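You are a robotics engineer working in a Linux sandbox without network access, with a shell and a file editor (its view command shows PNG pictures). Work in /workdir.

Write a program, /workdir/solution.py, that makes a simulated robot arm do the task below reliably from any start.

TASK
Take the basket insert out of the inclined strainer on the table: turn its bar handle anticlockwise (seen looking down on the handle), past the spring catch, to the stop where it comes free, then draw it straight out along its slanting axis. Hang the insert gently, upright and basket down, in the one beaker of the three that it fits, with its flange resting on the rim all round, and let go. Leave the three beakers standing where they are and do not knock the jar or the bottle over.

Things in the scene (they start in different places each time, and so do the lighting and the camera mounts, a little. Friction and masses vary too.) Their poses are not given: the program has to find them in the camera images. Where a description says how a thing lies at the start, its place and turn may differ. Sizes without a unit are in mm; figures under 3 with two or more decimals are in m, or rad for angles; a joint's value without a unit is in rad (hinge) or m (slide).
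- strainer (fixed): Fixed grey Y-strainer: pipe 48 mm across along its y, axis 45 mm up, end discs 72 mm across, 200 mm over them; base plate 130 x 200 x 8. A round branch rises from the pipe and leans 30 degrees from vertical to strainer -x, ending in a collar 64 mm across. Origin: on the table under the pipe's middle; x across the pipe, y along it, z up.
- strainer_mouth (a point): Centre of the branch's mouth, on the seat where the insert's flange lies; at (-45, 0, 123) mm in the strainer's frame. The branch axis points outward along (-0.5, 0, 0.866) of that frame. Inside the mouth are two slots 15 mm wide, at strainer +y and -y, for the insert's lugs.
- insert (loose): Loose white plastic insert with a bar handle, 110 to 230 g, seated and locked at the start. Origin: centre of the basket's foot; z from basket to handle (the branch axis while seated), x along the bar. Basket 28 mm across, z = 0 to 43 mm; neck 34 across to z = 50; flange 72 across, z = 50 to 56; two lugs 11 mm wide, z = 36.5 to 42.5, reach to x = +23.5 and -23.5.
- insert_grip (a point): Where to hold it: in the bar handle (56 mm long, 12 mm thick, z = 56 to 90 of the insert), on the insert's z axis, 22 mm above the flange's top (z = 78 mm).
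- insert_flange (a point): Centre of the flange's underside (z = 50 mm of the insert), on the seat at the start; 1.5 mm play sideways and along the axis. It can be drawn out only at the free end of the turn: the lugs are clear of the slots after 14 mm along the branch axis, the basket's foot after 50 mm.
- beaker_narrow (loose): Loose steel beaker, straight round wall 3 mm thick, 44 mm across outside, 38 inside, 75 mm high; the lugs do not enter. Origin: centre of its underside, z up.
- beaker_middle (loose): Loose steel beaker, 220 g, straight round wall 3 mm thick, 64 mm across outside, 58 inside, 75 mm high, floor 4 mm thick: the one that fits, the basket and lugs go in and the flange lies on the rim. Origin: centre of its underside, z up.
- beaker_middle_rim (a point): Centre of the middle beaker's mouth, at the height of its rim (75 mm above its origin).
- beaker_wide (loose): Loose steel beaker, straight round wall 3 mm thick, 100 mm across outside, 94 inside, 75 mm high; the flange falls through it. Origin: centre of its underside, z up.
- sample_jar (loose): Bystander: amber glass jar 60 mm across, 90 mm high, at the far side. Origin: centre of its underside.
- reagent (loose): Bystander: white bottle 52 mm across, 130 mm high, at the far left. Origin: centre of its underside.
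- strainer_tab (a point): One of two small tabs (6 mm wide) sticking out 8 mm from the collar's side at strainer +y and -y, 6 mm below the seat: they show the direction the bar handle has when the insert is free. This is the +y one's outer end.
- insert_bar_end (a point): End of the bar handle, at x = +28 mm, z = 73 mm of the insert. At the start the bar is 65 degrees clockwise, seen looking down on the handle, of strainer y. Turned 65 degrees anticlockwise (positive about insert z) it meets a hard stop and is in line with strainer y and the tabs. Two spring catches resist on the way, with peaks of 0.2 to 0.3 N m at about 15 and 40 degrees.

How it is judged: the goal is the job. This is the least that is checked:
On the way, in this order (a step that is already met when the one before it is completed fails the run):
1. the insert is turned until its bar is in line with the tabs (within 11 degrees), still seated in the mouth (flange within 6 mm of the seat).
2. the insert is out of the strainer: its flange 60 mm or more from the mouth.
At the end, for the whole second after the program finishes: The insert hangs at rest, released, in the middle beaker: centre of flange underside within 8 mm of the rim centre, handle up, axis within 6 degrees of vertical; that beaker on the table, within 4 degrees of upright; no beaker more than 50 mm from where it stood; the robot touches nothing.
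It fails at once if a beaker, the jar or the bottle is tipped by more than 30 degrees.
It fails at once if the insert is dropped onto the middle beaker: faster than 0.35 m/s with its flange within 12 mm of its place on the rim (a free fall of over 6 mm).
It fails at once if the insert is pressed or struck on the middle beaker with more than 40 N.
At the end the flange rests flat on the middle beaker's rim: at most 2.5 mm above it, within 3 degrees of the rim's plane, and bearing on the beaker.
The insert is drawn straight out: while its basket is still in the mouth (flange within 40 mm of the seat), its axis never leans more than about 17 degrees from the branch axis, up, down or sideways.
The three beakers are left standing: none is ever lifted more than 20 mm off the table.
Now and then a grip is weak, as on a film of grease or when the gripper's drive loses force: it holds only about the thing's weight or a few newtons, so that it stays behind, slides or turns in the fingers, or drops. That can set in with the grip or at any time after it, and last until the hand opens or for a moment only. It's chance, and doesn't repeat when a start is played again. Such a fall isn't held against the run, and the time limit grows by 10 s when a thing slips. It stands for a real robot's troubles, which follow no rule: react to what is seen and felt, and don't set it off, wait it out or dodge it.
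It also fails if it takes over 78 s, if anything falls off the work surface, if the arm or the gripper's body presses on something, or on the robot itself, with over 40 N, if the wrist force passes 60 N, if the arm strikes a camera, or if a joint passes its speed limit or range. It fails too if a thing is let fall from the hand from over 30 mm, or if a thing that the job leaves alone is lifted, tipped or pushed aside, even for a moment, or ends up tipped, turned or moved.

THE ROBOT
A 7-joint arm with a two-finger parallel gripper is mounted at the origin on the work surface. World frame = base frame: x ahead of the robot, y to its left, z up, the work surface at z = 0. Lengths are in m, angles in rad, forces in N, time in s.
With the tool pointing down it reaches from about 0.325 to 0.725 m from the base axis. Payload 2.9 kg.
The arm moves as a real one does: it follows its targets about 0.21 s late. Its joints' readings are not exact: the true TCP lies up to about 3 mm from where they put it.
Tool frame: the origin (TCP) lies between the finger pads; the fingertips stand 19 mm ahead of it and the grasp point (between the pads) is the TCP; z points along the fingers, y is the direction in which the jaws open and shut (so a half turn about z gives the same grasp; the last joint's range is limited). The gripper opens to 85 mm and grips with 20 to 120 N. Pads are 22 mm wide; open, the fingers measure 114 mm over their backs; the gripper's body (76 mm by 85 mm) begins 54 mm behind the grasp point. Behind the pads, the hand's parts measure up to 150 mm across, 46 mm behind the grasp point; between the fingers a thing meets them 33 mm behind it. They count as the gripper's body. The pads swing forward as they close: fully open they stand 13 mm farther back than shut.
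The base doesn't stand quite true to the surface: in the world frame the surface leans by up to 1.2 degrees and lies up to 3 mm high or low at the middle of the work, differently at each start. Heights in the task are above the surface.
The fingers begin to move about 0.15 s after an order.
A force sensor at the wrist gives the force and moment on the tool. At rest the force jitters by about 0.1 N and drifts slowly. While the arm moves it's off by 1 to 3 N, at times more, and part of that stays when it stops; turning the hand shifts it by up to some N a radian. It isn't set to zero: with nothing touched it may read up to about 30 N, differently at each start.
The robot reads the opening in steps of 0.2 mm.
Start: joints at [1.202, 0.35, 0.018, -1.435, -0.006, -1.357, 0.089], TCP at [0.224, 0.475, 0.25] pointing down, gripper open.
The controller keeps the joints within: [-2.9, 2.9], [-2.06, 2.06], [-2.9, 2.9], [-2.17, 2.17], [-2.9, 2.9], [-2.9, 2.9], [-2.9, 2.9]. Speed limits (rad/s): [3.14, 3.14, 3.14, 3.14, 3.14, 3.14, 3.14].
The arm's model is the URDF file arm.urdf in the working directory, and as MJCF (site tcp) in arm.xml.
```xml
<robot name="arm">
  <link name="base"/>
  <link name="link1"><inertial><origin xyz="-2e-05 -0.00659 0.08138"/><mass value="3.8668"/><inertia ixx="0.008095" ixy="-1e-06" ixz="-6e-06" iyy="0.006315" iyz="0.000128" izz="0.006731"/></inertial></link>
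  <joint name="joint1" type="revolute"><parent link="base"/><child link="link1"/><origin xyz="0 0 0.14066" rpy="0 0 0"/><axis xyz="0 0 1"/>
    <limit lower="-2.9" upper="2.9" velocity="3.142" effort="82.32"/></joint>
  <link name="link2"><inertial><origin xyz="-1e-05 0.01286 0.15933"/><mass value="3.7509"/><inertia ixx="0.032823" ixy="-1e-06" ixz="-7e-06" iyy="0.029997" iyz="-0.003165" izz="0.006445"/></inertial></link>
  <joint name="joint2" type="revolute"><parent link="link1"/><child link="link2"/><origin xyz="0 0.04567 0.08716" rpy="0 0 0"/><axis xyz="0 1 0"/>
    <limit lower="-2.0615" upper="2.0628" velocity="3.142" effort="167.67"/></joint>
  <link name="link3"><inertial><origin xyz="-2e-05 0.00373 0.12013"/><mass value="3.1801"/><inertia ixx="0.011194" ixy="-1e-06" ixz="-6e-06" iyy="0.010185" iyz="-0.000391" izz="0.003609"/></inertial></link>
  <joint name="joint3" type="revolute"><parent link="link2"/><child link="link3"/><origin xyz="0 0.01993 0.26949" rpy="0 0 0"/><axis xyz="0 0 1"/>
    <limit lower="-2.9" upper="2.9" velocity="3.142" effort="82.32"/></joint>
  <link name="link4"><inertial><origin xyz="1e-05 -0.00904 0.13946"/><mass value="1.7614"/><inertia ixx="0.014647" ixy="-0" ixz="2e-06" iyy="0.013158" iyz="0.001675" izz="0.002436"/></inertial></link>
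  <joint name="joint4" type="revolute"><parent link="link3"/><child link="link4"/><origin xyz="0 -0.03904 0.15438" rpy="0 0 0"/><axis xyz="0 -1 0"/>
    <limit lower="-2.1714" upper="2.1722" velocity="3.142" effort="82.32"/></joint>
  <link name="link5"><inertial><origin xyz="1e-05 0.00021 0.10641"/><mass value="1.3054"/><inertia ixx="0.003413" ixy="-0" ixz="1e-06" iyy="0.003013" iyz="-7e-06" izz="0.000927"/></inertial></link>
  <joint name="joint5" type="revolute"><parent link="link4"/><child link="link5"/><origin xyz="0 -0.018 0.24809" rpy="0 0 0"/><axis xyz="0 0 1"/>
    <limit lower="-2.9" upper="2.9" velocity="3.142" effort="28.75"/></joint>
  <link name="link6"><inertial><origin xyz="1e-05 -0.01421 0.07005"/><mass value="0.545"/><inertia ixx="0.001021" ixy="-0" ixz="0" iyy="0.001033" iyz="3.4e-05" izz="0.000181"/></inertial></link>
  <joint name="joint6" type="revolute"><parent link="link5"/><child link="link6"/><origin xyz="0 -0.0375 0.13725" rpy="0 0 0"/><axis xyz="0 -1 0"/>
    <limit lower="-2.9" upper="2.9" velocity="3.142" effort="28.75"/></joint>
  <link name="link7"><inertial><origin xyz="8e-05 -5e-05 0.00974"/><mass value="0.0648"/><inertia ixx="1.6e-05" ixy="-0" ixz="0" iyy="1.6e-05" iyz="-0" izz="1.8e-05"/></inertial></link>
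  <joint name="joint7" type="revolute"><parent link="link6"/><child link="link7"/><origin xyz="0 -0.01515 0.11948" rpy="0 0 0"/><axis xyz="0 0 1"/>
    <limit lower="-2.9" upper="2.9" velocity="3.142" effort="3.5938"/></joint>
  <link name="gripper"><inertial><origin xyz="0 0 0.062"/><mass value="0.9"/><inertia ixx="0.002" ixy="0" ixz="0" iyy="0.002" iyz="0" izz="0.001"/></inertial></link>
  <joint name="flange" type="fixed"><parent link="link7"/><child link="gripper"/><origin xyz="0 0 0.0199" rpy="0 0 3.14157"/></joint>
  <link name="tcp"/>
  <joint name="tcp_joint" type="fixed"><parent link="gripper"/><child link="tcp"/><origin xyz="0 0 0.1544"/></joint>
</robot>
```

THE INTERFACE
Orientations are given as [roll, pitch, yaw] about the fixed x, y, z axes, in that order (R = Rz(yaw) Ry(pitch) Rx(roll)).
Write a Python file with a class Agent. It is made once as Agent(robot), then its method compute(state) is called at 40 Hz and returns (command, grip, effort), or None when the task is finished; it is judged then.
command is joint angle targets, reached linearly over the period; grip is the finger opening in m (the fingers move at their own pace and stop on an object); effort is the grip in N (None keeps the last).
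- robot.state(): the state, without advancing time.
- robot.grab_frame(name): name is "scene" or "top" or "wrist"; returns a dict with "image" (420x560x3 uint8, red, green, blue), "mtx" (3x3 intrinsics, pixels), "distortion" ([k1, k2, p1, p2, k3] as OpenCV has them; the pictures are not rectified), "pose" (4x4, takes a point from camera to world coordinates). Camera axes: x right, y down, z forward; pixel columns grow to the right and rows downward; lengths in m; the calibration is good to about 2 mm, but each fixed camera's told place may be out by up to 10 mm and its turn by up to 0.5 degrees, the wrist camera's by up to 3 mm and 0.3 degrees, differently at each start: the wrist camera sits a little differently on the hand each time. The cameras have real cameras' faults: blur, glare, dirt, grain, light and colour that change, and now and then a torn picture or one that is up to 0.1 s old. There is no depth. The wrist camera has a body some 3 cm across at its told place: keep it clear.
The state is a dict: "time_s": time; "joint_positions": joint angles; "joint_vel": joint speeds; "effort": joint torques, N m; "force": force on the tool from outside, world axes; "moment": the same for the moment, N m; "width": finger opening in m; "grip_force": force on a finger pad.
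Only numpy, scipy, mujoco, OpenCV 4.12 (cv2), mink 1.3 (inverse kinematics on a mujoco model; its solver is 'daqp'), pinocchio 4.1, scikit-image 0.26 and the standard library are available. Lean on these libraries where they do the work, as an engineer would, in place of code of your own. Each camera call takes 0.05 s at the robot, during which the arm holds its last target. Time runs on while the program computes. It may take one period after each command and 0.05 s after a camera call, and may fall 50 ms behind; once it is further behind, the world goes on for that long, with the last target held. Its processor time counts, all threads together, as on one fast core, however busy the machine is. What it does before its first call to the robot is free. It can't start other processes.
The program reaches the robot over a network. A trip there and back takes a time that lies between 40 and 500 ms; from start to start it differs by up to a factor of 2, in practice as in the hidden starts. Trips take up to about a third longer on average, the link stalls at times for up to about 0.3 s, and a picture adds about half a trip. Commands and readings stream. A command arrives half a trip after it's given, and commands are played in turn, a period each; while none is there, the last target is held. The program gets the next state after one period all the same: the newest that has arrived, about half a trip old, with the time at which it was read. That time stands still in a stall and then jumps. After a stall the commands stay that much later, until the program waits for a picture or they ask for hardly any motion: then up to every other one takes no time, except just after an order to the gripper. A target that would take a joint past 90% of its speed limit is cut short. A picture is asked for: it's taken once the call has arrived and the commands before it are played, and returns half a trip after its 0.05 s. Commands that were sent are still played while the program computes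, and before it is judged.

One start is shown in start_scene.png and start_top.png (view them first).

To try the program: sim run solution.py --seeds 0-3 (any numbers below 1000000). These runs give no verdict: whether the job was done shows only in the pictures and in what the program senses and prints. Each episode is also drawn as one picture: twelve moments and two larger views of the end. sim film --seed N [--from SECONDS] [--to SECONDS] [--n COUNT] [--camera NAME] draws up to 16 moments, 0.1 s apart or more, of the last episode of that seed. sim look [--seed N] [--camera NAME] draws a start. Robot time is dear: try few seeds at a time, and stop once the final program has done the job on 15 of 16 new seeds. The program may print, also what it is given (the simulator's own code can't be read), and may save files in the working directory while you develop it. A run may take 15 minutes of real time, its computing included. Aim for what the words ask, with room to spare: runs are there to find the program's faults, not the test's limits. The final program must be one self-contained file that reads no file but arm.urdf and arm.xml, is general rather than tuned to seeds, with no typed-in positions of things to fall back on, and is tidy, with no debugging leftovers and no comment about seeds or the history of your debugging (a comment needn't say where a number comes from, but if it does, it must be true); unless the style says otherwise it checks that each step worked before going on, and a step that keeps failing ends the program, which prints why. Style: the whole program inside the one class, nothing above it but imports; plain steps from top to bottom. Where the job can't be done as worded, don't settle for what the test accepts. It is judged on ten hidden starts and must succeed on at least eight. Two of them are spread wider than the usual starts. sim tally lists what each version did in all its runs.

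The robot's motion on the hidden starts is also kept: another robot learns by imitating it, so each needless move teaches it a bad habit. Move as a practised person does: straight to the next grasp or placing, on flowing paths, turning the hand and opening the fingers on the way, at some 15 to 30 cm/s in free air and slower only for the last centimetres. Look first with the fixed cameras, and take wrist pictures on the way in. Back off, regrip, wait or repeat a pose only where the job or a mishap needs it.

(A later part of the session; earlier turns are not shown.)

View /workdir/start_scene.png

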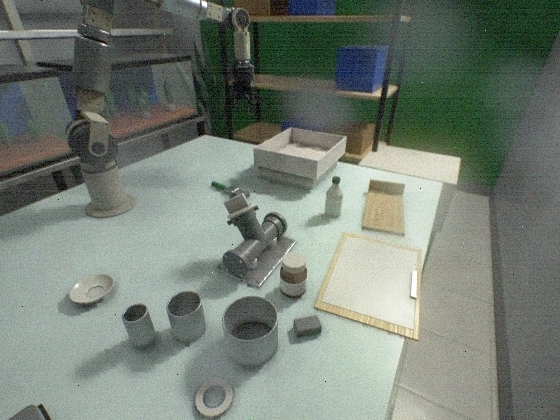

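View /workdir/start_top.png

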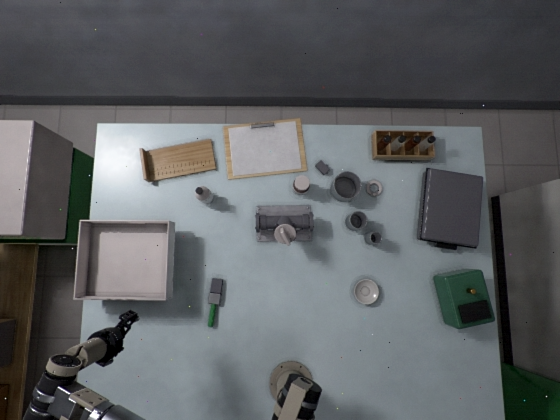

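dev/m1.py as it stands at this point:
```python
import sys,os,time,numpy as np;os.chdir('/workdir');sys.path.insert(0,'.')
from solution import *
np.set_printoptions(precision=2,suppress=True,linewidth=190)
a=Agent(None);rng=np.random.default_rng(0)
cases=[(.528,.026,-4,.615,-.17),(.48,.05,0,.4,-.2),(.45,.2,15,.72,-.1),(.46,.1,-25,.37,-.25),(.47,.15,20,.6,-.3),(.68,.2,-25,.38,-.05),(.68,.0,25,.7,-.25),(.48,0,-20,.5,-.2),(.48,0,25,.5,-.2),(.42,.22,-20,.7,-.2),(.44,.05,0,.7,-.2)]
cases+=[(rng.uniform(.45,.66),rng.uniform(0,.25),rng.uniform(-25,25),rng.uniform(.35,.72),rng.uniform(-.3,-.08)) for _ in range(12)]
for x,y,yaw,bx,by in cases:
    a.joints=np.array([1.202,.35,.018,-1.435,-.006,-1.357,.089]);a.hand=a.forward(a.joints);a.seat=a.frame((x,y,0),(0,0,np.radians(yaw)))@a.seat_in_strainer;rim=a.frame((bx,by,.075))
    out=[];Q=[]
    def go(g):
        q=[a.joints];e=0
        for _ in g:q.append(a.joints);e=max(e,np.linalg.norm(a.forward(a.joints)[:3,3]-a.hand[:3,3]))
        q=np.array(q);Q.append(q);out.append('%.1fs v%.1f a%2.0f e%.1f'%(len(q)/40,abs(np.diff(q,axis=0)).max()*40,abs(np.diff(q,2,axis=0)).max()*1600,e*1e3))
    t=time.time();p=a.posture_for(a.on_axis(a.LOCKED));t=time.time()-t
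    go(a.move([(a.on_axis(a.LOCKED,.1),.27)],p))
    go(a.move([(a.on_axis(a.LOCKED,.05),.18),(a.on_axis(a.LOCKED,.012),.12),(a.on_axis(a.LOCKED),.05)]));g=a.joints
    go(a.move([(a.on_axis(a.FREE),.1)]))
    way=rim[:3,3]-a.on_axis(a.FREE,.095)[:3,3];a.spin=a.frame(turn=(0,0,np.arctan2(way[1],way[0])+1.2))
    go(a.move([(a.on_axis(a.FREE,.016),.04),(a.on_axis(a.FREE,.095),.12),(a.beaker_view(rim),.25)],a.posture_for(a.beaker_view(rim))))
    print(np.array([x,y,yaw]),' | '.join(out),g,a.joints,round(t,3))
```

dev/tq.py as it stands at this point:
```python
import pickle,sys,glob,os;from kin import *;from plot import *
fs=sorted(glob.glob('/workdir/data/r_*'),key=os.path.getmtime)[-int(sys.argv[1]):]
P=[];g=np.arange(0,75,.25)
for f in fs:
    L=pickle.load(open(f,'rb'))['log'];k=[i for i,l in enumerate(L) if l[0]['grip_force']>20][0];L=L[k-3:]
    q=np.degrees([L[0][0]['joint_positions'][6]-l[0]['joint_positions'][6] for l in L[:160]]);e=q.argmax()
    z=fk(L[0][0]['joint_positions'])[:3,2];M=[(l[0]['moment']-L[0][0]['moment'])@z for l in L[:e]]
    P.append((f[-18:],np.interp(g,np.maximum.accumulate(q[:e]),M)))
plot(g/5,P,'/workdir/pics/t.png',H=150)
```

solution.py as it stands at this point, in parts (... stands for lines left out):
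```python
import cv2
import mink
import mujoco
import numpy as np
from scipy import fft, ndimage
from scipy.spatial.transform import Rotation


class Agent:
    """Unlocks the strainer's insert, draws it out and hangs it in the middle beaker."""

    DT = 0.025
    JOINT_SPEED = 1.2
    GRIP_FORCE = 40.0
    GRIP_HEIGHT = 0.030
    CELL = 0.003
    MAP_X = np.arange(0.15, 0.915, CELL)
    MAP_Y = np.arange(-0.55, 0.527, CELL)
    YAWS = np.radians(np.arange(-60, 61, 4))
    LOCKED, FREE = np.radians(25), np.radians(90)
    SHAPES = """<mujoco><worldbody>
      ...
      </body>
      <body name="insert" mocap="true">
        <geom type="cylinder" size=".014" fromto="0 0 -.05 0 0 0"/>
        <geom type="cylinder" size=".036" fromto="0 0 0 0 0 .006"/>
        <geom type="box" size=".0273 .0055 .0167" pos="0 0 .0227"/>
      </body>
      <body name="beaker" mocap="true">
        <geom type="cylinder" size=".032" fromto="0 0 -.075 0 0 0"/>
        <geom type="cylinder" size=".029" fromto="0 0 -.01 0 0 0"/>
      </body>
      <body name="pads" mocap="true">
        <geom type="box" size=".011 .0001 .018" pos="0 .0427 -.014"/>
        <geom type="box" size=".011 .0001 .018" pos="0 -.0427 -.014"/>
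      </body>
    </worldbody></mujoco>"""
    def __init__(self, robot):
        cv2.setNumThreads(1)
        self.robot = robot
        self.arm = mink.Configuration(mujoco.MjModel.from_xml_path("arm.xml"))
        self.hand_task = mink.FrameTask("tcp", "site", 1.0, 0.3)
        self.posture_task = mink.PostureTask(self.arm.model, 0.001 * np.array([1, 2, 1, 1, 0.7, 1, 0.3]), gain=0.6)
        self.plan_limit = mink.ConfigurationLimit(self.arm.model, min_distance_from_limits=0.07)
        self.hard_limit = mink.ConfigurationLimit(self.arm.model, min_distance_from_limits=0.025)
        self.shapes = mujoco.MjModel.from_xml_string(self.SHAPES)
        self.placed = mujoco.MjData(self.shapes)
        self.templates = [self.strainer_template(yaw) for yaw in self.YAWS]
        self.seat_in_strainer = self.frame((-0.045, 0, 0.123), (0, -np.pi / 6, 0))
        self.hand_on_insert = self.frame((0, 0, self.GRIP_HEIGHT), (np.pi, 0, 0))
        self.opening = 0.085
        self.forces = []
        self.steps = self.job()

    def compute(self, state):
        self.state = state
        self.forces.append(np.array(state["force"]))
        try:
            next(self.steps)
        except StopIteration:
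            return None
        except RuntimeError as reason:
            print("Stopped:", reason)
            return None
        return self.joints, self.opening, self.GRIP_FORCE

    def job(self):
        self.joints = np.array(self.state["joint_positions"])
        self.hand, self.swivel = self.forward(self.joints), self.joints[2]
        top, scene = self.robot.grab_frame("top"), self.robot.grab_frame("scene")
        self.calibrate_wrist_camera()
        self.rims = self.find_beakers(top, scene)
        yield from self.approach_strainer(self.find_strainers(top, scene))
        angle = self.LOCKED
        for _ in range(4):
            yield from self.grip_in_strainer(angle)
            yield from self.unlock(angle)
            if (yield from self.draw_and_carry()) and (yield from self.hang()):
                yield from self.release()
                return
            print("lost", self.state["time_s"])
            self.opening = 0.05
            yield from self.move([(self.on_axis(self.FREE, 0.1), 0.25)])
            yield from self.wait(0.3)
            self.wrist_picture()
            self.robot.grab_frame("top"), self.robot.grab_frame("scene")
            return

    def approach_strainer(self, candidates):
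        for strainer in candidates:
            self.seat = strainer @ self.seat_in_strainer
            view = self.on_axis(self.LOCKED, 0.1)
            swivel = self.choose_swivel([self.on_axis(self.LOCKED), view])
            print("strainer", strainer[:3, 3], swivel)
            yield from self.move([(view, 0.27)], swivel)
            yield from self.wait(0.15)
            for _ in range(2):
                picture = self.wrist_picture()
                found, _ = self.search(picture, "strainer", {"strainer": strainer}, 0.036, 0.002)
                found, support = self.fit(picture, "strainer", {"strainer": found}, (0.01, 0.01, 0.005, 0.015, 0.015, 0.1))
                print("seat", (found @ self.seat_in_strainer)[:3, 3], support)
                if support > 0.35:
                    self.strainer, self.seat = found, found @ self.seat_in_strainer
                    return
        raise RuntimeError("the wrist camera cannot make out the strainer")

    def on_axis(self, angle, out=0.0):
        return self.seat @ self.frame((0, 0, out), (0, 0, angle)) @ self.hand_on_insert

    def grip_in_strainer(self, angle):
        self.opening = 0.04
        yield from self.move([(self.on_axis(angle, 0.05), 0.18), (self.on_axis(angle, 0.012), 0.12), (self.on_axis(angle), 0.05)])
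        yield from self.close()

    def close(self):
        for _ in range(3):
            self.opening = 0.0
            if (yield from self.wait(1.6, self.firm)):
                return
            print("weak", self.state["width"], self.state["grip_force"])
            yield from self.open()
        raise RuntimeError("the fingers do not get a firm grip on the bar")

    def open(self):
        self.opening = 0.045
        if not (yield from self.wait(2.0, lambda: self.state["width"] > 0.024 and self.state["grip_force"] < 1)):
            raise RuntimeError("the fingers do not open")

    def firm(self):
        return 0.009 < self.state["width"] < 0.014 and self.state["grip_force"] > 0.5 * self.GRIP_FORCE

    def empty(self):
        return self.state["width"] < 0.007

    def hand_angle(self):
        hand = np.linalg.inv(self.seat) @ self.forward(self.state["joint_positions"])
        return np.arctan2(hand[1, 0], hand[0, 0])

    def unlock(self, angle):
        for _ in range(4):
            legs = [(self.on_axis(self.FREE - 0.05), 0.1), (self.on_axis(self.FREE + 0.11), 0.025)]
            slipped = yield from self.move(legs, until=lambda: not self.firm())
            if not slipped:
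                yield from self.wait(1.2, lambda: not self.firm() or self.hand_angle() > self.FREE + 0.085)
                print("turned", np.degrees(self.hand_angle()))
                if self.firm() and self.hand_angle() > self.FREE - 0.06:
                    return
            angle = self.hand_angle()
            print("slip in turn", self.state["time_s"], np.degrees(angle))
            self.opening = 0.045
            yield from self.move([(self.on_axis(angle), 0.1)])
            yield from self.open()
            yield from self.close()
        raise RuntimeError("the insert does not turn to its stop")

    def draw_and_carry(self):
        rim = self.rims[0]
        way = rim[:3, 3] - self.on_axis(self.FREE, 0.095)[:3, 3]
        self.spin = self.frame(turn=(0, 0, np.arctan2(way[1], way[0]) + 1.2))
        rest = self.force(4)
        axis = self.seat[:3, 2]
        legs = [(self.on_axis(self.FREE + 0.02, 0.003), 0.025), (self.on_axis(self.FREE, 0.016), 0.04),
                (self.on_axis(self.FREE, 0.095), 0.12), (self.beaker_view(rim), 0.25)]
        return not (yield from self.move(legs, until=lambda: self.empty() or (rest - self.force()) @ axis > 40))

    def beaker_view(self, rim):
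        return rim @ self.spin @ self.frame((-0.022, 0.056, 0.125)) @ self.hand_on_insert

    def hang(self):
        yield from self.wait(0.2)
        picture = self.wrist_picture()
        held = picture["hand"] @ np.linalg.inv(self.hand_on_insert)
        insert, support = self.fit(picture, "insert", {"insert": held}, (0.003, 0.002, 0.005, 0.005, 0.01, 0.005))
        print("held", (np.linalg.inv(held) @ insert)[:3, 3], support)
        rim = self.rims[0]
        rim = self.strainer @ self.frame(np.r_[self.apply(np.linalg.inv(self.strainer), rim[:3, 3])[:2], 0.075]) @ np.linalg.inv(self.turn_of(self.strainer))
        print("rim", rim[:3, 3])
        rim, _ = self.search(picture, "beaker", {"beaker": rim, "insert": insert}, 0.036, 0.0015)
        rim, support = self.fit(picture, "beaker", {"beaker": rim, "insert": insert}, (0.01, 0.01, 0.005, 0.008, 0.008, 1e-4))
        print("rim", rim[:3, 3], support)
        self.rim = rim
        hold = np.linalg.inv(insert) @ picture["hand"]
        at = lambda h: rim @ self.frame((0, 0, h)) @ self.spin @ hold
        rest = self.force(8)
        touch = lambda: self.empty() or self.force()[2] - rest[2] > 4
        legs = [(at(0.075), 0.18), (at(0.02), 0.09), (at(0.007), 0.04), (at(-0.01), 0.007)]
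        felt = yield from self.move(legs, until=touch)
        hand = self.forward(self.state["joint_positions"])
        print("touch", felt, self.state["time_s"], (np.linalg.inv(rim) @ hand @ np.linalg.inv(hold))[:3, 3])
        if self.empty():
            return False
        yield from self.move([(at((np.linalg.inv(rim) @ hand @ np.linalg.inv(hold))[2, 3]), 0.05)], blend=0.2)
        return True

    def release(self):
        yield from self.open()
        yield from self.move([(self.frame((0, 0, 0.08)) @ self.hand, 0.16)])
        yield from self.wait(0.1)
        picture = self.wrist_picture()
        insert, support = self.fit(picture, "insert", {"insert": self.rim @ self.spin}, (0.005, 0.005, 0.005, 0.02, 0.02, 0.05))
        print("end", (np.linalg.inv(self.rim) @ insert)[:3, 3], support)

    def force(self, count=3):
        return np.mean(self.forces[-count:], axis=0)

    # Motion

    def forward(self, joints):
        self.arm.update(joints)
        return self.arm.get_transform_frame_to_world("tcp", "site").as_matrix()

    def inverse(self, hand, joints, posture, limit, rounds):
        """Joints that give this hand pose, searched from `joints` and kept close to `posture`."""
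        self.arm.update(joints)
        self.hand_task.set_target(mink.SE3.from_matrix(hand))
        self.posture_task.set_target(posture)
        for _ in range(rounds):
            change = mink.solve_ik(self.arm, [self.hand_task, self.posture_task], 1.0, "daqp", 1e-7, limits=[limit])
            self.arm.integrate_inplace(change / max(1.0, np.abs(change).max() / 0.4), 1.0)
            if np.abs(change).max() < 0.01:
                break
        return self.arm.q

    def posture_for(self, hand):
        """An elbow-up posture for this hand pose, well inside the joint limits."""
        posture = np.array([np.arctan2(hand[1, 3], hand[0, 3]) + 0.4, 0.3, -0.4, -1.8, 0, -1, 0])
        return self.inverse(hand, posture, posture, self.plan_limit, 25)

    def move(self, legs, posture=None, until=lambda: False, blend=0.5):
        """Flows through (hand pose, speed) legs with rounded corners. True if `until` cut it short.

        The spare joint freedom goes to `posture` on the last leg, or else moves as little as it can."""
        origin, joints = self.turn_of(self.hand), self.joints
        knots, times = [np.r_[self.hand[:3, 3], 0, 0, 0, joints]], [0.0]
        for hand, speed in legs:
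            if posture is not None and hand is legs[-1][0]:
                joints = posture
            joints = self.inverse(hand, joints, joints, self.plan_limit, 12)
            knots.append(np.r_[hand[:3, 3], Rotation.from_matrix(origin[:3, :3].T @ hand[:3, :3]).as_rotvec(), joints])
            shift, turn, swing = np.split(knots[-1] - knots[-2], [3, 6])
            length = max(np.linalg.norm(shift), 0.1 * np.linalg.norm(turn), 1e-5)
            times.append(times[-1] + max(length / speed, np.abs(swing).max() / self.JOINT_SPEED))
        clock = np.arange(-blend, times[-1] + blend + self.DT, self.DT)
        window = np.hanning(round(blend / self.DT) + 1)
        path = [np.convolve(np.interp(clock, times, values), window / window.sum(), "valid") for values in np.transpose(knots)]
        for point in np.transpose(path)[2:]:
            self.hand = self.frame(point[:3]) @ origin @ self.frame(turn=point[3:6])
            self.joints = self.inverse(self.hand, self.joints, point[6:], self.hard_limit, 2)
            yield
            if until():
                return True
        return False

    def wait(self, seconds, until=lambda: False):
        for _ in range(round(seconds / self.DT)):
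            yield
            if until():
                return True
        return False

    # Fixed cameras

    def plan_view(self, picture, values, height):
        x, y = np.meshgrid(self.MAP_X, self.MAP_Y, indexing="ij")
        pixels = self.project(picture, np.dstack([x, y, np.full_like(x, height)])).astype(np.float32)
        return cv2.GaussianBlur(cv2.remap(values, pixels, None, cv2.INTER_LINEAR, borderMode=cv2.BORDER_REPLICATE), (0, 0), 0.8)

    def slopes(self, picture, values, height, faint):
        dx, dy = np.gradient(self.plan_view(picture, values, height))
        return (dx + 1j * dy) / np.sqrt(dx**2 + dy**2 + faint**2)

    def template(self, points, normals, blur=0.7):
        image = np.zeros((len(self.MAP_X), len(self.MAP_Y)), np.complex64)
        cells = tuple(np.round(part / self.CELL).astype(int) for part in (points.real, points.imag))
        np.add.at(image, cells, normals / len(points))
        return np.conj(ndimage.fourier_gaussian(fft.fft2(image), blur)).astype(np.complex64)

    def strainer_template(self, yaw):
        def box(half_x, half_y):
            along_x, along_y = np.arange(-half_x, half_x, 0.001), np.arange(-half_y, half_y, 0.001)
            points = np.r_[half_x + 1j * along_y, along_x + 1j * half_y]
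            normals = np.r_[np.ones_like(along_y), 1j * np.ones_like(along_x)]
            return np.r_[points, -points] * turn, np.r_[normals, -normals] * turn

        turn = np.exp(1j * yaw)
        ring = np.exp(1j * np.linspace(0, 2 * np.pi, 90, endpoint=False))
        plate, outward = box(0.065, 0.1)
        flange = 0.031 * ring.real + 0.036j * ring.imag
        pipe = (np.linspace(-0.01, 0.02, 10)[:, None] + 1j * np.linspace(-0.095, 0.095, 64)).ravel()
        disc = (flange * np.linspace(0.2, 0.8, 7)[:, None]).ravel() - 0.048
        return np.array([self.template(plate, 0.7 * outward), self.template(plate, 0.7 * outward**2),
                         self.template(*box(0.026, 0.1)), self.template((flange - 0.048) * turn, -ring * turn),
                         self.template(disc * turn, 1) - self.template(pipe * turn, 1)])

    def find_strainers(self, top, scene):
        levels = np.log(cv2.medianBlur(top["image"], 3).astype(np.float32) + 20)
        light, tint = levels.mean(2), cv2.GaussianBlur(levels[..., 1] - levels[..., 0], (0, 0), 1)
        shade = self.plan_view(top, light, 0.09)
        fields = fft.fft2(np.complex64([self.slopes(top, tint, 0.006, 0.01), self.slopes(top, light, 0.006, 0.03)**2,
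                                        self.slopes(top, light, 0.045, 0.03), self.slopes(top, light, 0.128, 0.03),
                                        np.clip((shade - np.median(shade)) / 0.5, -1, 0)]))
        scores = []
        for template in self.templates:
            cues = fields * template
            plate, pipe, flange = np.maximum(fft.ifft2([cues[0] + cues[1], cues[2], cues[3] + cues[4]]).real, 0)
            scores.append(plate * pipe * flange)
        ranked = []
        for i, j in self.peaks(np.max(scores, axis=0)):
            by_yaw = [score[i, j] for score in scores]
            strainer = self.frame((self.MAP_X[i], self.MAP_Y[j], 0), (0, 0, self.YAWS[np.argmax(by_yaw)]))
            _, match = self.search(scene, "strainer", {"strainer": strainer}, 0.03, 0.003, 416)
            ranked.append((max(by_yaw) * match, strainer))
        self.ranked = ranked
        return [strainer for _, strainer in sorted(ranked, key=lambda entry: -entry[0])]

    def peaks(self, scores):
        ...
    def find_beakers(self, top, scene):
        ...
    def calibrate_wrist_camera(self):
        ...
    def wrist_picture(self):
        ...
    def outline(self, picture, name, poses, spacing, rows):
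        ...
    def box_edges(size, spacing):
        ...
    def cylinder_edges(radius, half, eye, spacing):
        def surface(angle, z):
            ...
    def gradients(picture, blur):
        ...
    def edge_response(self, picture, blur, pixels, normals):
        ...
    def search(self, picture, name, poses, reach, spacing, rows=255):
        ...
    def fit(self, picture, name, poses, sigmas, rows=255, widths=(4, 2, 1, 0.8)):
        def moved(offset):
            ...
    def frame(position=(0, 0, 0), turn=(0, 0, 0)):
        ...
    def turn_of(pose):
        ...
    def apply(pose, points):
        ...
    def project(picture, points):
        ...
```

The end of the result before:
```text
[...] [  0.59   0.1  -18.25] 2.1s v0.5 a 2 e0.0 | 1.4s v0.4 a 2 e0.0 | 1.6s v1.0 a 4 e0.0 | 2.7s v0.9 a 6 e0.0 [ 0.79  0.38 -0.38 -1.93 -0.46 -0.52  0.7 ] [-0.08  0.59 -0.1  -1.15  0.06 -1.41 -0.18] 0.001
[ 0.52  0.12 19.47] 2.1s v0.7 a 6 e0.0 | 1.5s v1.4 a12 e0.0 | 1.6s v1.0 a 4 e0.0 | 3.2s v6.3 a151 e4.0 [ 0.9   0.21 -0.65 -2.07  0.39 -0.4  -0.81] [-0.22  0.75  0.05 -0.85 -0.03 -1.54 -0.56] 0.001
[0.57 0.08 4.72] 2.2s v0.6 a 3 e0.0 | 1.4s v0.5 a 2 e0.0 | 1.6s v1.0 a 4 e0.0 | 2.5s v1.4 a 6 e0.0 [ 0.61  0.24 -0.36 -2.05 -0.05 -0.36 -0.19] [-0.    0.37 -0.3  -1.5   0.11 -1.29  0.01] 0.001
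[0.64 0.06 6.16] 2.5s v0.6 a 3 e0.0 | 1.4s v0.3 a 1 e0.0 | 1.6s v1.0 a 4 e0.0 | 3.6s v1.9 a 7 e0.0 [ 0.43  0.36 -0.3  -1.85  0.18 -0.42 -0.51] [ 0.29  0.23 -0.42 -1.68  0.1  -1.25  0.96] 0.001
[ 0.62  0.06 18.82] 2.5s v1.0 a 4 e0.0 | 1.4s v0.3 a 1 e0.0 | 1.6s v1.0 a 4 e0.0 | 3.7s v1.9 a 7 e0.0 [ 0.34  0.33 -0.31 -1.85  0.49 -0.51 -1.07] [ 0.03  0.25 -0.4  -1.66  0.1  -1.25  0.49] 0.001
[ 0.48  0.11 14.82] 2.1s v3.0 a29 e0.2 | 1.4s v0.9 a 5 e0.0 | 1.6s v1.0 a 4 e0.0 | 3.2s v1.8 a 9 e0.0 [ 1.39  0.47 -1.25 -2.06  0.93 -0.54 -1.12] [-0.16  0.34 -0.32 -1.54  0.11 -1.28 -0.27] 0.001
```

```bash
cd /workdir; python - <<'E'
s=open('solution.py').read()
a=s.index('    def inverse(');b=s.index('    def wait(')
s=s[:a]+'''    def inverse(self, hand, posture, pull=0.001):
        """Joints for this hand pose near `posture`; a greater pull trades the pose for the posture."""
        self.arm.update(posture)
        self.hand_task.set_target(mink.SE3.from_matrix(hand))
        self.posture_task.set_target(posture)
        self.posture_task.set_cost(pull * np.array([1, 2, 1, 1, 0.7, 1, 0.3]))
        for _ in range(25):
            change = mink.solve_ik(self.arm, [self.hand_task, self.posture_task], 1.0, "daqp", 1e-5, limits=self.limits)
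            self.arm.integrate_inplace(change / max(1.0, np.abs(change).max() / 0.3), 1.0)
            if np.abs(change).max() < 0.004:
                break
        return self.arm.q

    def posture_for(self, hand):
        """Elbow-up joints for this hand pose."""
        bearing = np.arctan2(hand[1, 3], hand[0, 3])
        roll = (bearing - np.arctan2(hand[1, 0], hand[0, 0]) + np.pi) % (2 * np.pi) - np.pi
        return self.inverse(hand, np.array([bearing + 0.4, 0.3, -0.4, -1.8, 0, -1, np.clip(roll, -2.8, 2.8)]))

    def move(self, legs, posture=None, until=lambda: False, blend=0.5):
        """Flows through (hand pose, speed) legs with rounded corners. True if `until` cut it short.

        Legs are straight; the fast ones, in free air, may bow a little to spare the joints.
        The last leg ends near `posture`, if that is given."""
        knots, times = [self.joints], [0.0]
        for number, (goal, speed) in enumerate(legs, 1):
            first = knots[-1]
            last = self.inverse(goal, posture if posture is not None and number == len(legs) else first)
            if np.linalg.norm(self.forward(last)[:3, 3] - goal[:3, 3]) > 0.002:
                raise RuntimeError("the arm cannot reach where it has to go")
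            start = self.forward(first)
            turn = Rotation.from_matrix(start[:3, :3].T @ goal[:3, :3]).as_rotvec()
            shift = goal[:3, 3] - start[:3, 3]
            count = int(min(np.linalg.norm(shift) / 0.012, 7)) + 1
            seconds = max(np.linalg.norm(shift), 0.1 * np.linalg.norm(turn), 1e-5) / speed / count
            for share in np.arange(1, count + 1) / count:
                hand = self.frame(share * shift) @ start @ self.frame(turn=share * turn)
                pull = 0.05 if speed > 0.2 else 0.001
                knots.append(last if share == 1 else self.inverse(hand, first + share * (last - first), pull))
                times.append(times[-1] + max(seconds, np.abs(knots[-1] - knots[-2]).max() / self.JOINT_SPEED))
        clock = np.arange(-blend, times[-1] + blend + self.DT, self.DT)
        window = np.hanning(round(blend / self.DT) + 1)
        path = [np.convolve(np.interp(clock, times, values), window / window.sum(), "valid") for values in np.transpose(knots)]
        for self.joints in np.transpose(path)[2:]:
            yield
            if until():
                return True
        return False

'''+s[b:]
a=s.index('        self.posture_task = mink');b=s.index('        self.shapes =')
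s=s[:a]+'''        self.posture_task = mink.PostureTask(self.arm.model, 0.001, gain=1.0)
        self.limits = [mink.ConfigurationLimit(self.arm.model, min_distance_from_limits=0.05)]
'''+s[b:]
open('solution.py','w').write(s)
s=open('dev/m1.py').read()
a=s.index('    def go');b=s.index('    t=time.time();p')
s=s[:a]+'''    def go(g):
        q=[a.joints];t=time.time()
        for _ in g:q.append(a.joints)
        t=time.time()-t;q=np.array(q);H=np.array([a.forward(x) for x in q]);P=H[:,:3,3];k=len(out)
        if k in(1,2,3):
            L=a.apply(np.linalg.inv(a.seat),P);m=L[:,2]<.082;m[np.argmin(m) or len(m):]=False if k==3 else m[np.argmin(m) or len(m):];e='e%.2f'%(np.hypot(*L[m,:2].T).max()*1e3)
        else:e='z%.0f'%(P[:,2].min()*1e3)
        if k==3:
            foot=(P+.08*H[:,:3,2])[m.sum()+10:];e+=' foot%.0f'%(foot[:,2].min()*1e3)
        out.append('%.1fs v%.1f a%.0f V%.2f %s c%.0f'%(len(q)/40,abs(np.diff(q,axis=0)).max()*40,abs(np.diff(q,2,axis=0)).max()*1600,np.linalg.norm(np.diff(P,axis=0),axis=1).max()*40,e,t*1e3))
'''+s[b:]
s=s.replace("np.arctan2(way[1],way[0])+1.2","max(np.arctan2(way[1],way[0])+1.2,-.7)").replace(",g,a.joints,round(t,3)",",g[[2,3,6]],a.joints[[2,6]]")
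open('dev/m1.py','w').write(s)
E
OMP_NUM_THREADS=1 python dev/m1.py
```

```text
[ 0.53  0.03 -4.  ] 2.3s v1.2 a4 V0.27 z234 c9 | 1.4s v1.1 a5 V0.16 e0.28 c8 | 1.6s v0.9 a4 V0.00 e0.68 c4 | 3.1s v1.2 a8 V0.17 e0.26 foot149 c10 [-0.98 -2.04 -0.47] [-0.17 -0.59]
[0.48 0.05 0.  ] 2.4s v1.2 a5 V0.27 z234 c6 | 1.4s v0.9 a4 V0.17 e0.12 c7 | 1.6s v1.0 a4 V0.00 e0.12 c1 | 3.3s v1.2 a6 V0.14 e0.22 foot146 c8 [-1.25 -2.11 -0.66] [-0.38 -0.04]
[ 0.45  0.2  15.  ] 2.1s v1.2 a5 V0.27 z235 c6 | 1.4s v0.9 a4 V0.17 e0.10 c6 | 1.6s v0.9 a4 V0.00 e0.39 c1 | 3.6s v1.2 a7 V0.23 e0.29 foot149 c9 [-1.18 -2.1  -0.46] [-0.  -0.6]
[  0.46   0.1  -25.  ] 1.8s v1.2 a5 V0.27 z236 c7 | 1.4s v0.9 a4 V0.17 e0.27 c5 | 1.6s v0.9 a4 V0.00 e0.23 c1 | 3.4s v1.2 a6 V0.24 e0.21 foot149 c11 [-1.   -2.11  0.84] [-0.39 -0.08]
[ 0.47  0.15 20.  ] 2.2s v1.2 a5 V0.27 z235 c7 | 1.4s v1.0 a4 V0.17 e0.17 c8 | 1.6s v0.9 a4 V0.00 e0.52 c4 | 3.5s v1.2 a7 V0.23 e0.56 foot149 c9 [-1.17 -2.08 -1.  ] [-0.11 -0.52]
[  0.68   0.2  -25.  ] 2.1s v0.6 a2 V0.27 z236 c4 | 1.4s v0.3 a1 V0.17 e0.18 c4 | 1.6s v1.0 a4 V0.00 e0.19 c3 | 2.8s v1.1 a4 V0.25 e0.13 foot150 c7 [-0.25 -1.51  0.85] [-0.4   0.78]
[ 0.68  0.   25.  ] 2.9s v0.8 a3 V0.27 z236 c5 | 1.4s v0.3 a1 V0.17 e0.20 c4 | 1.6s v1.0 a4 V0.00 e0.14 c3 | 3.3s v1.2 a5 V0.12 e0.14 foot150 c8 [-0.19 -1.62 -1.37] [ 0.06 -0.36]
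[  0.48   0.   -20.  ] 2.3s v1.2 a5 V0.27 z234 c6 | 1.4s v0.8 a3 V0.17 e0.06 c5 | 1.6s v1.0 a4 V0.00 e0.00 c1 | 3.1s v1.2 a7 V0.15 e0.04 foot149 c8 [-1.2  -2.12  0.  ] [-0.32 -0.41]
[ 0.48  0.   25.  ] 2.5s v1.2 a5 V0.28 z235 c6 | 1.4s v0.5 a2 V0.17 e0.51 c5 | 1.6s v1.0 a4 V0.00 e0.03 c2 | 3.0s v1.2 a5 V0.12 e0.37 foot150 c9 [-0.48 -2.1  -1.51] [-0.32 -0.6 ]
[  0.42   0.22 -20.  ] 1.6s v1.2 a5 V0.25 z236 c4 | 1.4s v0.5 a2 V0.17 e0.30 c4 | 1.6s v1.0 a4 V0.00 e0.03 c1 | 3.7s v1.0 a4 V0.25 e0.23 foot150 c8 [-0.41 -2.12  1.33] [ 0.01 -0.48]
Traceback (most recent call last):
  File "/workdir/dev/m1.py", line 22, in <module>
    go(a.move([(a.on_axis(a.LOCKED,.05),.18),(a.on_axis(a.LOCKED,.012),.12),(a.on_axis(a.LOCKED),.05)]));g=a.joints
    ~~^^^^^^^^^^^^^^^^^^^^^^^^^^^^^^^^^^^^^^^^^^^^^^^^^^^^^^^^^^^^^^^^^^^^^^^^^^^^^^^^^^^^^^^^^^^^^^^^^^
  File "/workdir/dev/m1.py", line 12, in go
    for _ in g:q.append(a.joints)
             ^
  File "/workdir/solution.py", line 250, in move
    raise RuntimeError("the arm cannot reach where it has to go")
RuntimeError: the arm cannot reach where it has to go
```

```bash
cd /workdir; python - <<'E'
s=open('solution.py').read()
a=s.index('    def compute(');b=s.index('    # Motion')
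s=s[:a]+'''    def compute(self, state):
        self.state = state
        self.wrenches.append(np.r_[state["force"], state["moment"]])
        try:
            next(self.steps)
        except StopIteration:
            return None
        except RuntimeError as reason:
            print("Stopped:", reason)
            return None
        if self.gripping and not self.firm():
            if self.effort != self.SQUEEZE_FORCE: print("weak", state["time_s"], state["grip_force"], state["width"])
            self.effort = self.SQUEEZE_FORCE
        return self.joints, self.opening, self.effort

    # The job

    def job(self):
        self.joints = np.array(self.state["joint_positions"])
        top, scene = self.robot.grab_frame("top"), self.robot.grab_frame("scene")
        self.calibrate_wrist_camera()
        self.rims = self.find_beakers(top, scene)
        yield from self.approach_strainer(self.find_strainers(top, scene))
        insert = self.in_mouth(self.LOCKED)
        for _ in range(self.TRIES):
            yield from self.pick(insert)
            if (yield from self.take_out()) and (yield from self.lower()):
                yield from self.let_go()
                if self.hangs():
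                    print("Done: the insert hangs in the middle beaker.")
                    return
            print("lost", self.state["time_s"])
            self.start_opening()
            yield from self.move([(self.on_axis(self.FREE, 0.1), 0.25)])
            yield from self.wait(1.5)
            self.wrist_picture()
            self.robot.grab_frame("top"), self.robot.grab_frame("scene")
            return

    def approach_strainer(self, candidates):
        """Flies to a point on the branch axis and measures the strainer from there."""
        for guess in candidates:
            self.seat = guess @ self.seat_in_strainer
            yield from self.move([(self.on_axis(self.LOCKED, 0.1), 0.27)], self.posture_for(self.on_axis(self.LOCKED)))
            yield from self.wait(0.15)
            for _ in range(2):
                picture = self.wrist_picture()
                strainer, _ = self.search(picture, "strainer", {"strainer": guess}, 0.036, 0.002)
                strainer, support = self.fit(picture, "strainer", {"strainer": strainer}, (0.01, 0.01, 0.005, 0.015, 0.015, 0.1))
                print("seat", guess[:2, 3], (strainer @ self.seat_in_strainer)[:3, 3], support)
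                if support > 0.35:
                    self.strainer, self.seat = strainer, strainer @ self.seat_in_strainer
                    return
        raise RuntimeError("the wrist camera cannot make out the strainer")

    def pick(self, insert):
        """Comes down the insert's axis and grips the bar."""
        self.start_opening()
        legs = [(insert @ self.frame((0, 0, out)) @ self.hand_on_insert, speed) for out, speed in ((0.05, 0.18), (0.012, 0.12), (0, 0.05))]
        rest = self.wrench()
        if (yield from self.move(legs, until=lambda: np.linalg.norm((self.wrench() - rest)[:3]) > 15)):
            yield from self.move([(self.hand() @ self.frame((0, 0, -0.03)), 0.1)])
            raise RuntimeError("the hand met something on its way to the bar")
        yield from self.close()

    def take_out(self):
        """Unlocks and draws the insert and carries it to the beaker. False if it is lost on the way."""
        for _ in range(self.TRIES):
            if (yield from self.unlock()) and (yield from self.draw_and_carry()):
                return True
            if self.empty():
                return False
            yield from self.regrip()
        raise RuntimeError("the insert does not come out of the strainer")

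    def unlock(self):
        """Turns the bar over the catches until the stop is felt. False if the grip gives way first."""
        def torque():
            return -self.wrench()[3:] @ self.seat[:3, 2]

        running = torque()

        def at_stop():
            nonlocal running
            angle = self.angle_in_mouth(self.hand())
            if angle < self.FREE - 0.06:
                running = torque()
            return angle > self.FREE - 0.06 and torque() - running > 0.15

        def ended():
            return at_stop() or not self.firm()

        legs = [(self.on_axis(self.FREE - 0.02), 0.1), (self.on_axis(self.FREE + 0.06), 0.03), (self.on_axis(self.FREE + 0.14), 0.006)]
        if not (yield from self.move(legs, until=ended)):
            yield from self.wait(0.8, ended)
        print("turned", self.state["time_s"], np.degrees(self.angle_in_mouth(self.hand())), at_stop(), self.firm())
        return at_stop() and self.firm()

    def draw_and_carry(self):
        """Draws the insert along the branch axis and flows on to where the beaker can be seen.

        False if it is lost, or if it jams or the grip weakens while it can still be put back."""
        way = self.rims[0][:3, 3] - self.on_axis(self.FREE, 0.095)[:3, 3]
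        self.spin = self.frame(turn=(0, 0, max(np.arctan2(way[1], way[0]) + 1.3, -0.6)))
        view = self.beaker_view(self.rims[0])
        rest = self.wrench()

        def trouble():
            ordered = self.apply(np.linalg.inv(self.on_axis(self.FREE)), self.forward(self.joints)[:3, 3])
            jammed = (rest - self.wrench())[:3] @ self.seat[:3, 2] > 35
            return self.empty() or (np.linalg.norm(ordered) < 0.045 and (jammed or not self.firm()))

        legs = [(self.on_axis(self.FREE + 0.02, 0.002), 0.03), (self.on_axis(self.FREE, 0.016), 0.04),
                (self.on_axis(self.FREE, 0.095), 0.12), (view, 0.26)]
        return not (yield from self.move(legs, self.posture_for(view), trouble))

    def regrip(self):
        """Puts the insert back on its seat and takes a fresh hold of the bar."""
        print("regrip", self.state["time_s"])
        grasp = self.on_axis(np.clip(self.angle_in_mouth(self.hand()), self.LOCKED, self.FREE))
        yield from self.move([(grasp, 0.03)], until=lambda: (self.wrench() - self.unloaded)[:3] @ self.seat[:3, 2] > 10)
        yield from self.open()
        yield from self.move([(grasp, 0.08)], blend=0.3)
        yield from self.close()

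    def lower(self):
        """Measures the beaker and the held insert, and sets the flange on the rim. False if it is lost."""
        for _ in range(self.TRIES):
            yield from self.wait(0.2)
            picture = self.wrist_picture()
            if self.empty():
                return False
            self.measure_hold(picture)
            if self.measure_beaker(picture):
                rest = self.wrench(8)

                def touch():
                    return self.empty() or (self.wrench() - rest)[2] > 4

                firm = self.firm()
                legs = [(self.over_rim(0.075), 0.18), (self.over_rim(0.02), 0.09), (self.over_rim(0.005), 0.04)]
                yield from self.move(legs + [(self.over_rim(-0.01), 0.007)], until=lambda: touch() or firm != self.firm())
                if not touch():
                    yield from self.move([(self.over_rim(0.055), 0.18)] * (self.height(self.forward(self.joints)) > 0.055)
                                         + [(self.over_rim(-0.012), 0.015)], until=touch)
                    yield from self.wait(0.8, touch)
                print("touch", touch(), self.state["time_s"], self.height(self.hand()))
                if self.empty():
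                    return False
                if touch():
                    hand = self.hand()
                    yield from self.move([(self.over_rim(self.height(hand) + 0.0005), 0.05)], blend=0.2)
                    if abs(self.height(hand)) > 0.006:
                        self.measure_hold(self.wrist_picture())
                    if abs(self.height(hand)) < 0.008:
                        return True
                yield from self.move([(self.over_rim(0.08), 0.15), (self.beaker_view(self.rims[0]), 0.18)])
        raise RuntimeError("the flange cannot be set on the middle beaker's rim")

    def let_go(self):
        yield from self.open()
        yield from self.move([(self.frame((0, 0, 0.08)) @ self.forward(self.joints), 0.16)])
        yield from self.wait(0.1)

    def hangs(self):
        for _ in range(2):
            picture = self.wrist_picture()
            insert, support = self.fit(picture, "insert", {"insert": self.rims[0] @ self.spin}, (0.005, 0.005, 0.005, 0.02, 0.02, 0.05))
            offset = insert[:3, 3] - self.rims[0][:3, 3]
            print("end", offset, support)
            if support > 0.35 and np.linalg.norm(offset[:2]) < 0.006 and abs(offset[2]) < 0.008:
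                return True
        return False

    def measure_hold(self, picture):
        """Finds how the insert sits in the fingers, as it may have slid or swung."""
        hand = picture["hand"]
        guesses = [hand @ self.frame((0, 0, 0.006), (0, swing, 0)) @ self.frame((0, 0, slide - 0.006)) @ np.linalg.inv(self.hold)
                   for slide in np.arange(0, 0.025, 0.004) for swing in ((0, -0.1, 0.1, -0.2, 0.2) if self.effort > self.GRIP_FORCE else (0,))]
        guess = max(guesses, key=lambda pose: self.search(picture, "insert", {"insert": pose}, 0.001, 0.001)[1])
        swing = 0.03 if self.effort > self.GRIP_FORCE else 0.005
        insert, support = self.fit(picture, "insert", {"insert": guess}, (0.003, 0.002, 0.003, 0.005, swing, 0.005), widths=(2, 1, 0.8))
        if support > 0.25:
            self.hold = np.linalg.inv(insert) @ hand
        print("held", self.hold[:3, 3], np.degrees(self.hold[0, 2]), support)

    def measure_beaker(self, picture):
        guess = self.rims[0].copy()
        up = self.strainer[:3, 2]
        guess[2, 3] += 0.075 - (guess[:3, 3] - self.strainer[:3, 3]) @ up
        others = {"insert": picture["hand"] @ np.linalg.inv(self.hold)}
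        rim, _ = self.search(picture, "beaker", {"beaker": guess, **others}, 0.036, 0.0015)
        rim, support = self.fit(picture, "beaker", {"beaker": rim, **others}, (0.01, 0.01, 0.006, 0.008, 0.008, 1e-4))
        print("rim", guess[:3, 3], rim[:3, 3], support)
        if support > 0.48:
            self.rims[0] = rim
        return support > 0.48

    # Places

    def in_mouth(self, angle, out=0.0):
        """The insert's pose on the branch axis, turned by `angle` and drawn `out`."""
        return self.seat @ self.frame((0, 0, out), (0, 0, angle))

    def on_axis(self, angle, out=0.0):
        return self.in_mouth(angle, out) @ self.hand_on_insert

    def angle_in_mouth(self, pose):
        bar = pose[:3, 0] @ self.seat[:3, :3]
        return np.arctan2(bar[1], bar[0])

    def beaker_view(self, rim):
        """Hand pose short of the beaker, from which the flange does not hide the rim."""
        return rim @ self.spin @ self.frame((-0.02, 0.058, 0.125)) @ self.hand_on_insert

    def over_rim(self, height):
        """Hand pose that puts the held flange this high over the rim."""
        return self.rims[0] @ self.frame((0, 0, height)) @ self.spin @ self.hold

    def height(self, hand):
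        return (np.linalg.inv(self.rims[0]) @ hand @ np.linalg.inv(self.hold))[2, 3]

    # Fingers and senses

    def close(self):
        self.unloaded = self.wrench(8)
        for _ in range(self.TRIES):
            self.opening = 0.0
            if (yield from self.wait(1.5, self.firm)):
                self.gripping, self.hold = True, self.hand_on_insert
                return
            print("weak close", self.state["width"], self.state["grip_force"])
            yield from self.open()
        raise RuntimeError("the fingers get no firm hold of the insert")

    def start_opening(self):
        self.gripping, self.opening, self.effort = False, 0.042, self.GRIP_FORCE

    def open(self):
        self.start_opening()
        if not (yield from self.wait(2.5, lambda: self.state["width"] > 0.026 and self.state["grip_force"] < 1)):
            raise RuntimeError("the fingers do not open")

    def firm(self):
        return 0.009 < self.state["width"] < 0.014 and self.state["grip_force"] > 0.85 * self.GRIP_FORCE

    def empty(self):
        return self.state["width"] < 0.007

    def hand(self):
        return self.forward(self.state["joint_positions"])

    def wrench(self, count=3):
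        return np.mean(self.wrenches[-count:], axis=0)

'''+s[b:]
s=s.replace("        self.opening = 0.085\n        self.forces = []","        self.gripping, self.opening, self.effort = False, 0.085, self.GRIP_FORCE\n        self.wrenches = []")
s=s.replace("    JOINT_SPEED = 1.2\n    GRIP_FORCE = 40.0","    TRIES = 4\n    JOINT_SPEED = 1.4\n    GRIP_FORCE = 40.0\n    SQUEEZE_FORCE = 110.0")
s=s.replace("min_distance_from_limits=0.05","min_distance_from_limits=0.035").replace('size=".032" fromto="0 0 -.075','size=".0317" fromto="0 0 -.075').replace('size=".029" fromto="0 0 -.01','size=".0287" fromto="0 0 -.01')
open('solution.py','w').write(s)
E
sed -i 's/^for x,y,yaw,bx,by in cases:/for x,y,yaw,bx,by in cases[:10]+cases[11:]:/; s/+1.2,-.7)/+1.3,-.6)/' dev/m1.py; OMP_NUM_THREADS=1 python dev/m1.py 2>&1 | tail -16
python - <<'E'
import pickle,glob,numpy as np
for f in glob.glob('/workdir/data/r_*'):
    g=np.array([l[0]['grip_force'] for l in pickle.load(open(f,'rb'))['log']]);i=np.flatnonzero(g>20)
    if len(i):print(f[-18:],g[i[0]-1:i[0]+3].round(),g[i[0]+1:i[-1]-1].min().round(1),g.max().round(1))
E
```

```text
Traceback (most recent call last):
  File "/workdir/dev/m1.py", line 21, in <module>
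    go(a.move([(a.on_axis(a.LOCKED,.1),.27)],p))
    ~~^^^^^^^^^^^^^^^^^^^^^^^^^^^^^^^^^^^^^^^^^^
  File "/workdir/dev/m1.py", line 12, in go
    for _ in g:q.append(a.joints)
             ^
  File "/workdir/solution.py", line 356, in move
    raise RuntimeError("the arm cannot reach where it has to go")
RuntimeError: the arm cannot reach where it has to go
a/r_1.03_-6.66.pkl [ 0. 42. 42. 42.] 41.1 44.5
/r_-3.62_-2.42.pkl [ 8. 43. 43. 43.] 41.8 53.6
a/r_1.95_-6.52.pkl [ 1. 43. 44. 44.] 42.4 59.1
/r_-8.22_-0.71.pkl [ 0. 45. 44. 44.] 43.1 59.9
a/r_1.58_-8.19.pkl [ 0. 43. 42. 43.] 41.3 61.0
ta/r_3.30_0.01.pkl [ 2. 44. 44. 44.] 41.0 44.4
a/r_-0.15_0.32.pkl [ 0. 43. 44. 43.] 41.6 50.7
ta/r_3.64_6.97.pkl [ 1. 44. 44. 44.] 42.7 45.6
a/r_-3.63_9.28.pkl [ 2. 44. 44. 44.] 19.5 46.8
/r_-0.27_-2.52.pkl [ 0. 44. 45. 45.] 43.6 46.4
```

```bash
cd /workdir; python - <<'E'
s=open('solution.py').read()
a=s.index('        for _ in range(25):');b=s.index('    def posture_for')
s=s[:a]+'''        for count in range(40):
            self.posture_task.gain = 0.7 if count < 12 or pull > 0.001 else 0.0
            change = mink.solve_ik(self.arm, [self.hand_task, self.posture_task], 1.0, "daqp", 1e-5, limits=self.limits)
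            self.arm.integrate_inplace(change / max(1.0, np.abs(change).max() / 0.3), 1.0)
            if np.abs(change).max() < 0.004:
                break
        return self.arm.q

'''+s[b:]
s=s.replace("mink.PostureTask(self.arm.model, 0.001, gain=1.0)","mink.PostureTask(self.arm.model, 0.001)")
open('solution.py','w').write(s)
E
cat > dev/m2.py <<'E'
import sys,os,time,numpy as np;os.chdir('/workdir');sys.path.insert(0,'.')
from solution import *
np.set_printoptions(precision=3,suppress=True,linewidth=190)
a=Agent(None);a.seat=a.frame((.528,.026,0),(0,0,np.radians(-4)))@a.seat_in_strainer
o=mink.solve_ik
def f(*k,**w):
    r=o(*k,**w);print(a.arm.q,abs(r).max());return r
mink.solve_ik=f
p=a.posture_for(a.on_axis(a.LOCKED));print();q=a.inverse(a.on_axis(a.LOCKED,.1),p);print(a.forward(q)-a.on_axis(a.LOCKED,.1))
E
python dev/m2.py
```

```text
[ 0.464  0.3   -0.4   -1.8    0.    -1.    -0.36 ] 0.590286329879916
[ 0.668  0.226 -0.555 -1.962  0.044 -0.7   -0.286] 0.338537899507421
[ 0.866  0.194 -0.665 -2.109  0.006 -0.4   -0.141] 0.08268846272813958
[ 0.915  0.23  -0.697 -2.125 -0.049 -0.339 -0.059] 0.00797618305562304
[ 0.91   0.231 -0.694 -2.126 -0.057 -0.339 -0.051] 0.0065691230745774975
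[ 0.906  0.229 -0.689 -2.127 -0.063 -0.339 -0.045] 0.006361575184762236
[ 0.901  0.227 -0.684 -2.128 -0.07  -0.339 -0.04 ] 0.006183860782428148
[ 0.897  0.225 -0.679 -2.129 -0.076 -0.339 -0.035] 0.006009284690102262
[ 0.893  0.223 -0.674 -2.131 -0.082 -0.338 -0.03 ] 0.005837767750932841
[ 0.889  0.221 -0.669 -2.132 -0.088 -0.338 -0.025] 0.00566933973066439
[ 0.885  0.219 -0.664 -2.133 -0.093 -0.338 -0.02 ] 0.005504030278736585
[ 0.881  0.218 -0.66  -2.134 -0.099 -0.338 -0.015] 0.005341867934621642
[ 0.877  0.216 -0.655 -2.136 -0.104 -0.338 -0.011] 5.337257351477662e-05

[ 0.877  0.216 -0.655 -2.136 -0.104 -0.338 -0.011] 0.49617059657646123
[ 1.177  0.078 -0.887 -2.136 -0.253 -0.492  0.152] 0.4383615466877574
[ 1.477 -0.039 -1.067 -2.136 -0.476 -0.608  0.39 ] 0.46976053399227924
[ 1.777 -0.173 -1.225 -2.136 -0.698 -0.742  0.618] 0.36683976616193587
[ 1.477 -0.156 -0.968 -2.136 -0.62  -0.732  0.512] 0.26668961356900384
[ 1.21  -0.139 -0.763 -2.136 -0.533 -0.708  0.403] 0.28716718434795535
[ 1.497 -0.179 -0.975 -2.136 -0.635 -0.752  0.525] 0.30459532575597226
[ 1.197 -0.12  -0.765 -2.136 -0.512 -0.69   0.384] 0.2844300649100928
[ 1.481 -0.171 -0.969 -2.136 -0.623 -0.743  0.513] 0.29769778662058166
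[ 1.184 -0.123 -0.752 -2.136 -0.511 -0.693  0.381] 0.28680550269606303
[ 1.471 -0.17  -0.96  -2.136 -0.619 -0.741  0.508] 0.2821290856364314
[ 1.188 -0.127 -0.753 -2.136 -0.516 -0.697  0.385] 0.2875008083209861
[ 1.476 -0.172 -0.963 -2.136 -0.623 -0.744  0.512] 0.2573145017995265
[ 1.219 -0.134 -0.774 -2.136 -0.529 -0.704  0.4  ] 0.2913751824767529
[ 1.51  -0.18  -0.985 -2.136 -0.638 -0.753  0.53 ] 0.2872360852129204
[ 1.223 -0.125 -0.782 -2.136 -0.523 -0.696  0.396] 0.2884464747822816
[ 1.511 -0.178 -0.988 -2.136 -0.636 -0.75   0.528] 0.2903206425574931
[ 1.221 -0.125 -0.781 -2.136 -0.522 -0.696  0.396] 0.2883594136711899
[ 1.509 -0.178 -0.987 -2.136 -0.635 -0.75   0.527] 0.2894913468305149
[ 1.22  -0.125 -0.78  -2.136 -0.522 -0.696  0.395] 0.28851568683112017
[ 1.508 -0.178 -0.986 -2.136 -0.635 -0.75   0.527] 0.2889727722974178
[ 1.219 -0.125 -0.779 -2.136 -0.522 -0.696  0.395] 0.2885947119875815
[ 1.508 -0.177 -0.986 -2.136 -0.635 -0.75   0.527] 0.2887558564309284
[ 1.219 -0.125 -0.779 -2.136 -0.522 -0.696  0.395] 0.2886254718495309
[ 1.508 -0.177 -0.986 -2.136 -0.635 -0.75   0.527] 0.28867821451166487
[ 1.219 -0.125 -0.779 -2.136 -0.522 -0.696  0.395] 0.28863608749450914
[ 1.508 -0.177 -0.986 -2.136 -0.635 -0.75   0.527] 0.28865266387777894
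[ 1.219 -0.125 -0.779 -2.136 -0.522 -0.696  0.395] 0.2886395168628023
[ 1.508 -0.177 -0.986 -2.136 -0.635 -0.75   0.527] 0.2886446194765828
[ 1.219 -0.125 -0.779 -2.136 -0.522 -0.696  0.395] 0.2886405868791964
[ 1.508 -0.177 -0.986 -2.136 -0.635 -0.75   0.527] 0.28864214190077236
[ 1.219 -0.125 -0.779 -2.136 -0.522 -0.696  0.395] 0.2886409150433389
[ 1.508 -0.177 -0.986 -2.136 -0.635 -0.75   0.527] 0.288641386745847
[ 1.219 -0.125 -0.779 -2.136 -0.522 -0.696  0.395] 0.2886410148764017
[ 1.508 -0.177 -0.986 -2.136 -0.635 -0.75   0.527] 0.2886411576666641
[ 1.219 -0.125 -0.779 -2.136 -0.522 -0.696  0.395] 0.2886410451349985
[ 1.508 -0.177 -0.986 -2.136 -0.635 -0.75   0.527] 0.2886410883204289
[ 1.219 -0.125 -0.779 -2.136 -0.522 -0.696  0.395] 0.28864105429141873
[ 1.508 -0.177 -0.986 -2.136 -0.635 -0.75   0.527] 0.2886410673480391
[ 1.219 -0.125 -0.779 -2.136 -0.522 -0.696  0.395] 0.288641057061018
[[ 0.004  0.001 -0.007  0.004]
 [-0.001 -0.    -0.001 -0.   ]
 [-0.006 -0.002 -0.004 -0.005]
 [ 0.     0.     0.     0.   ]]
```

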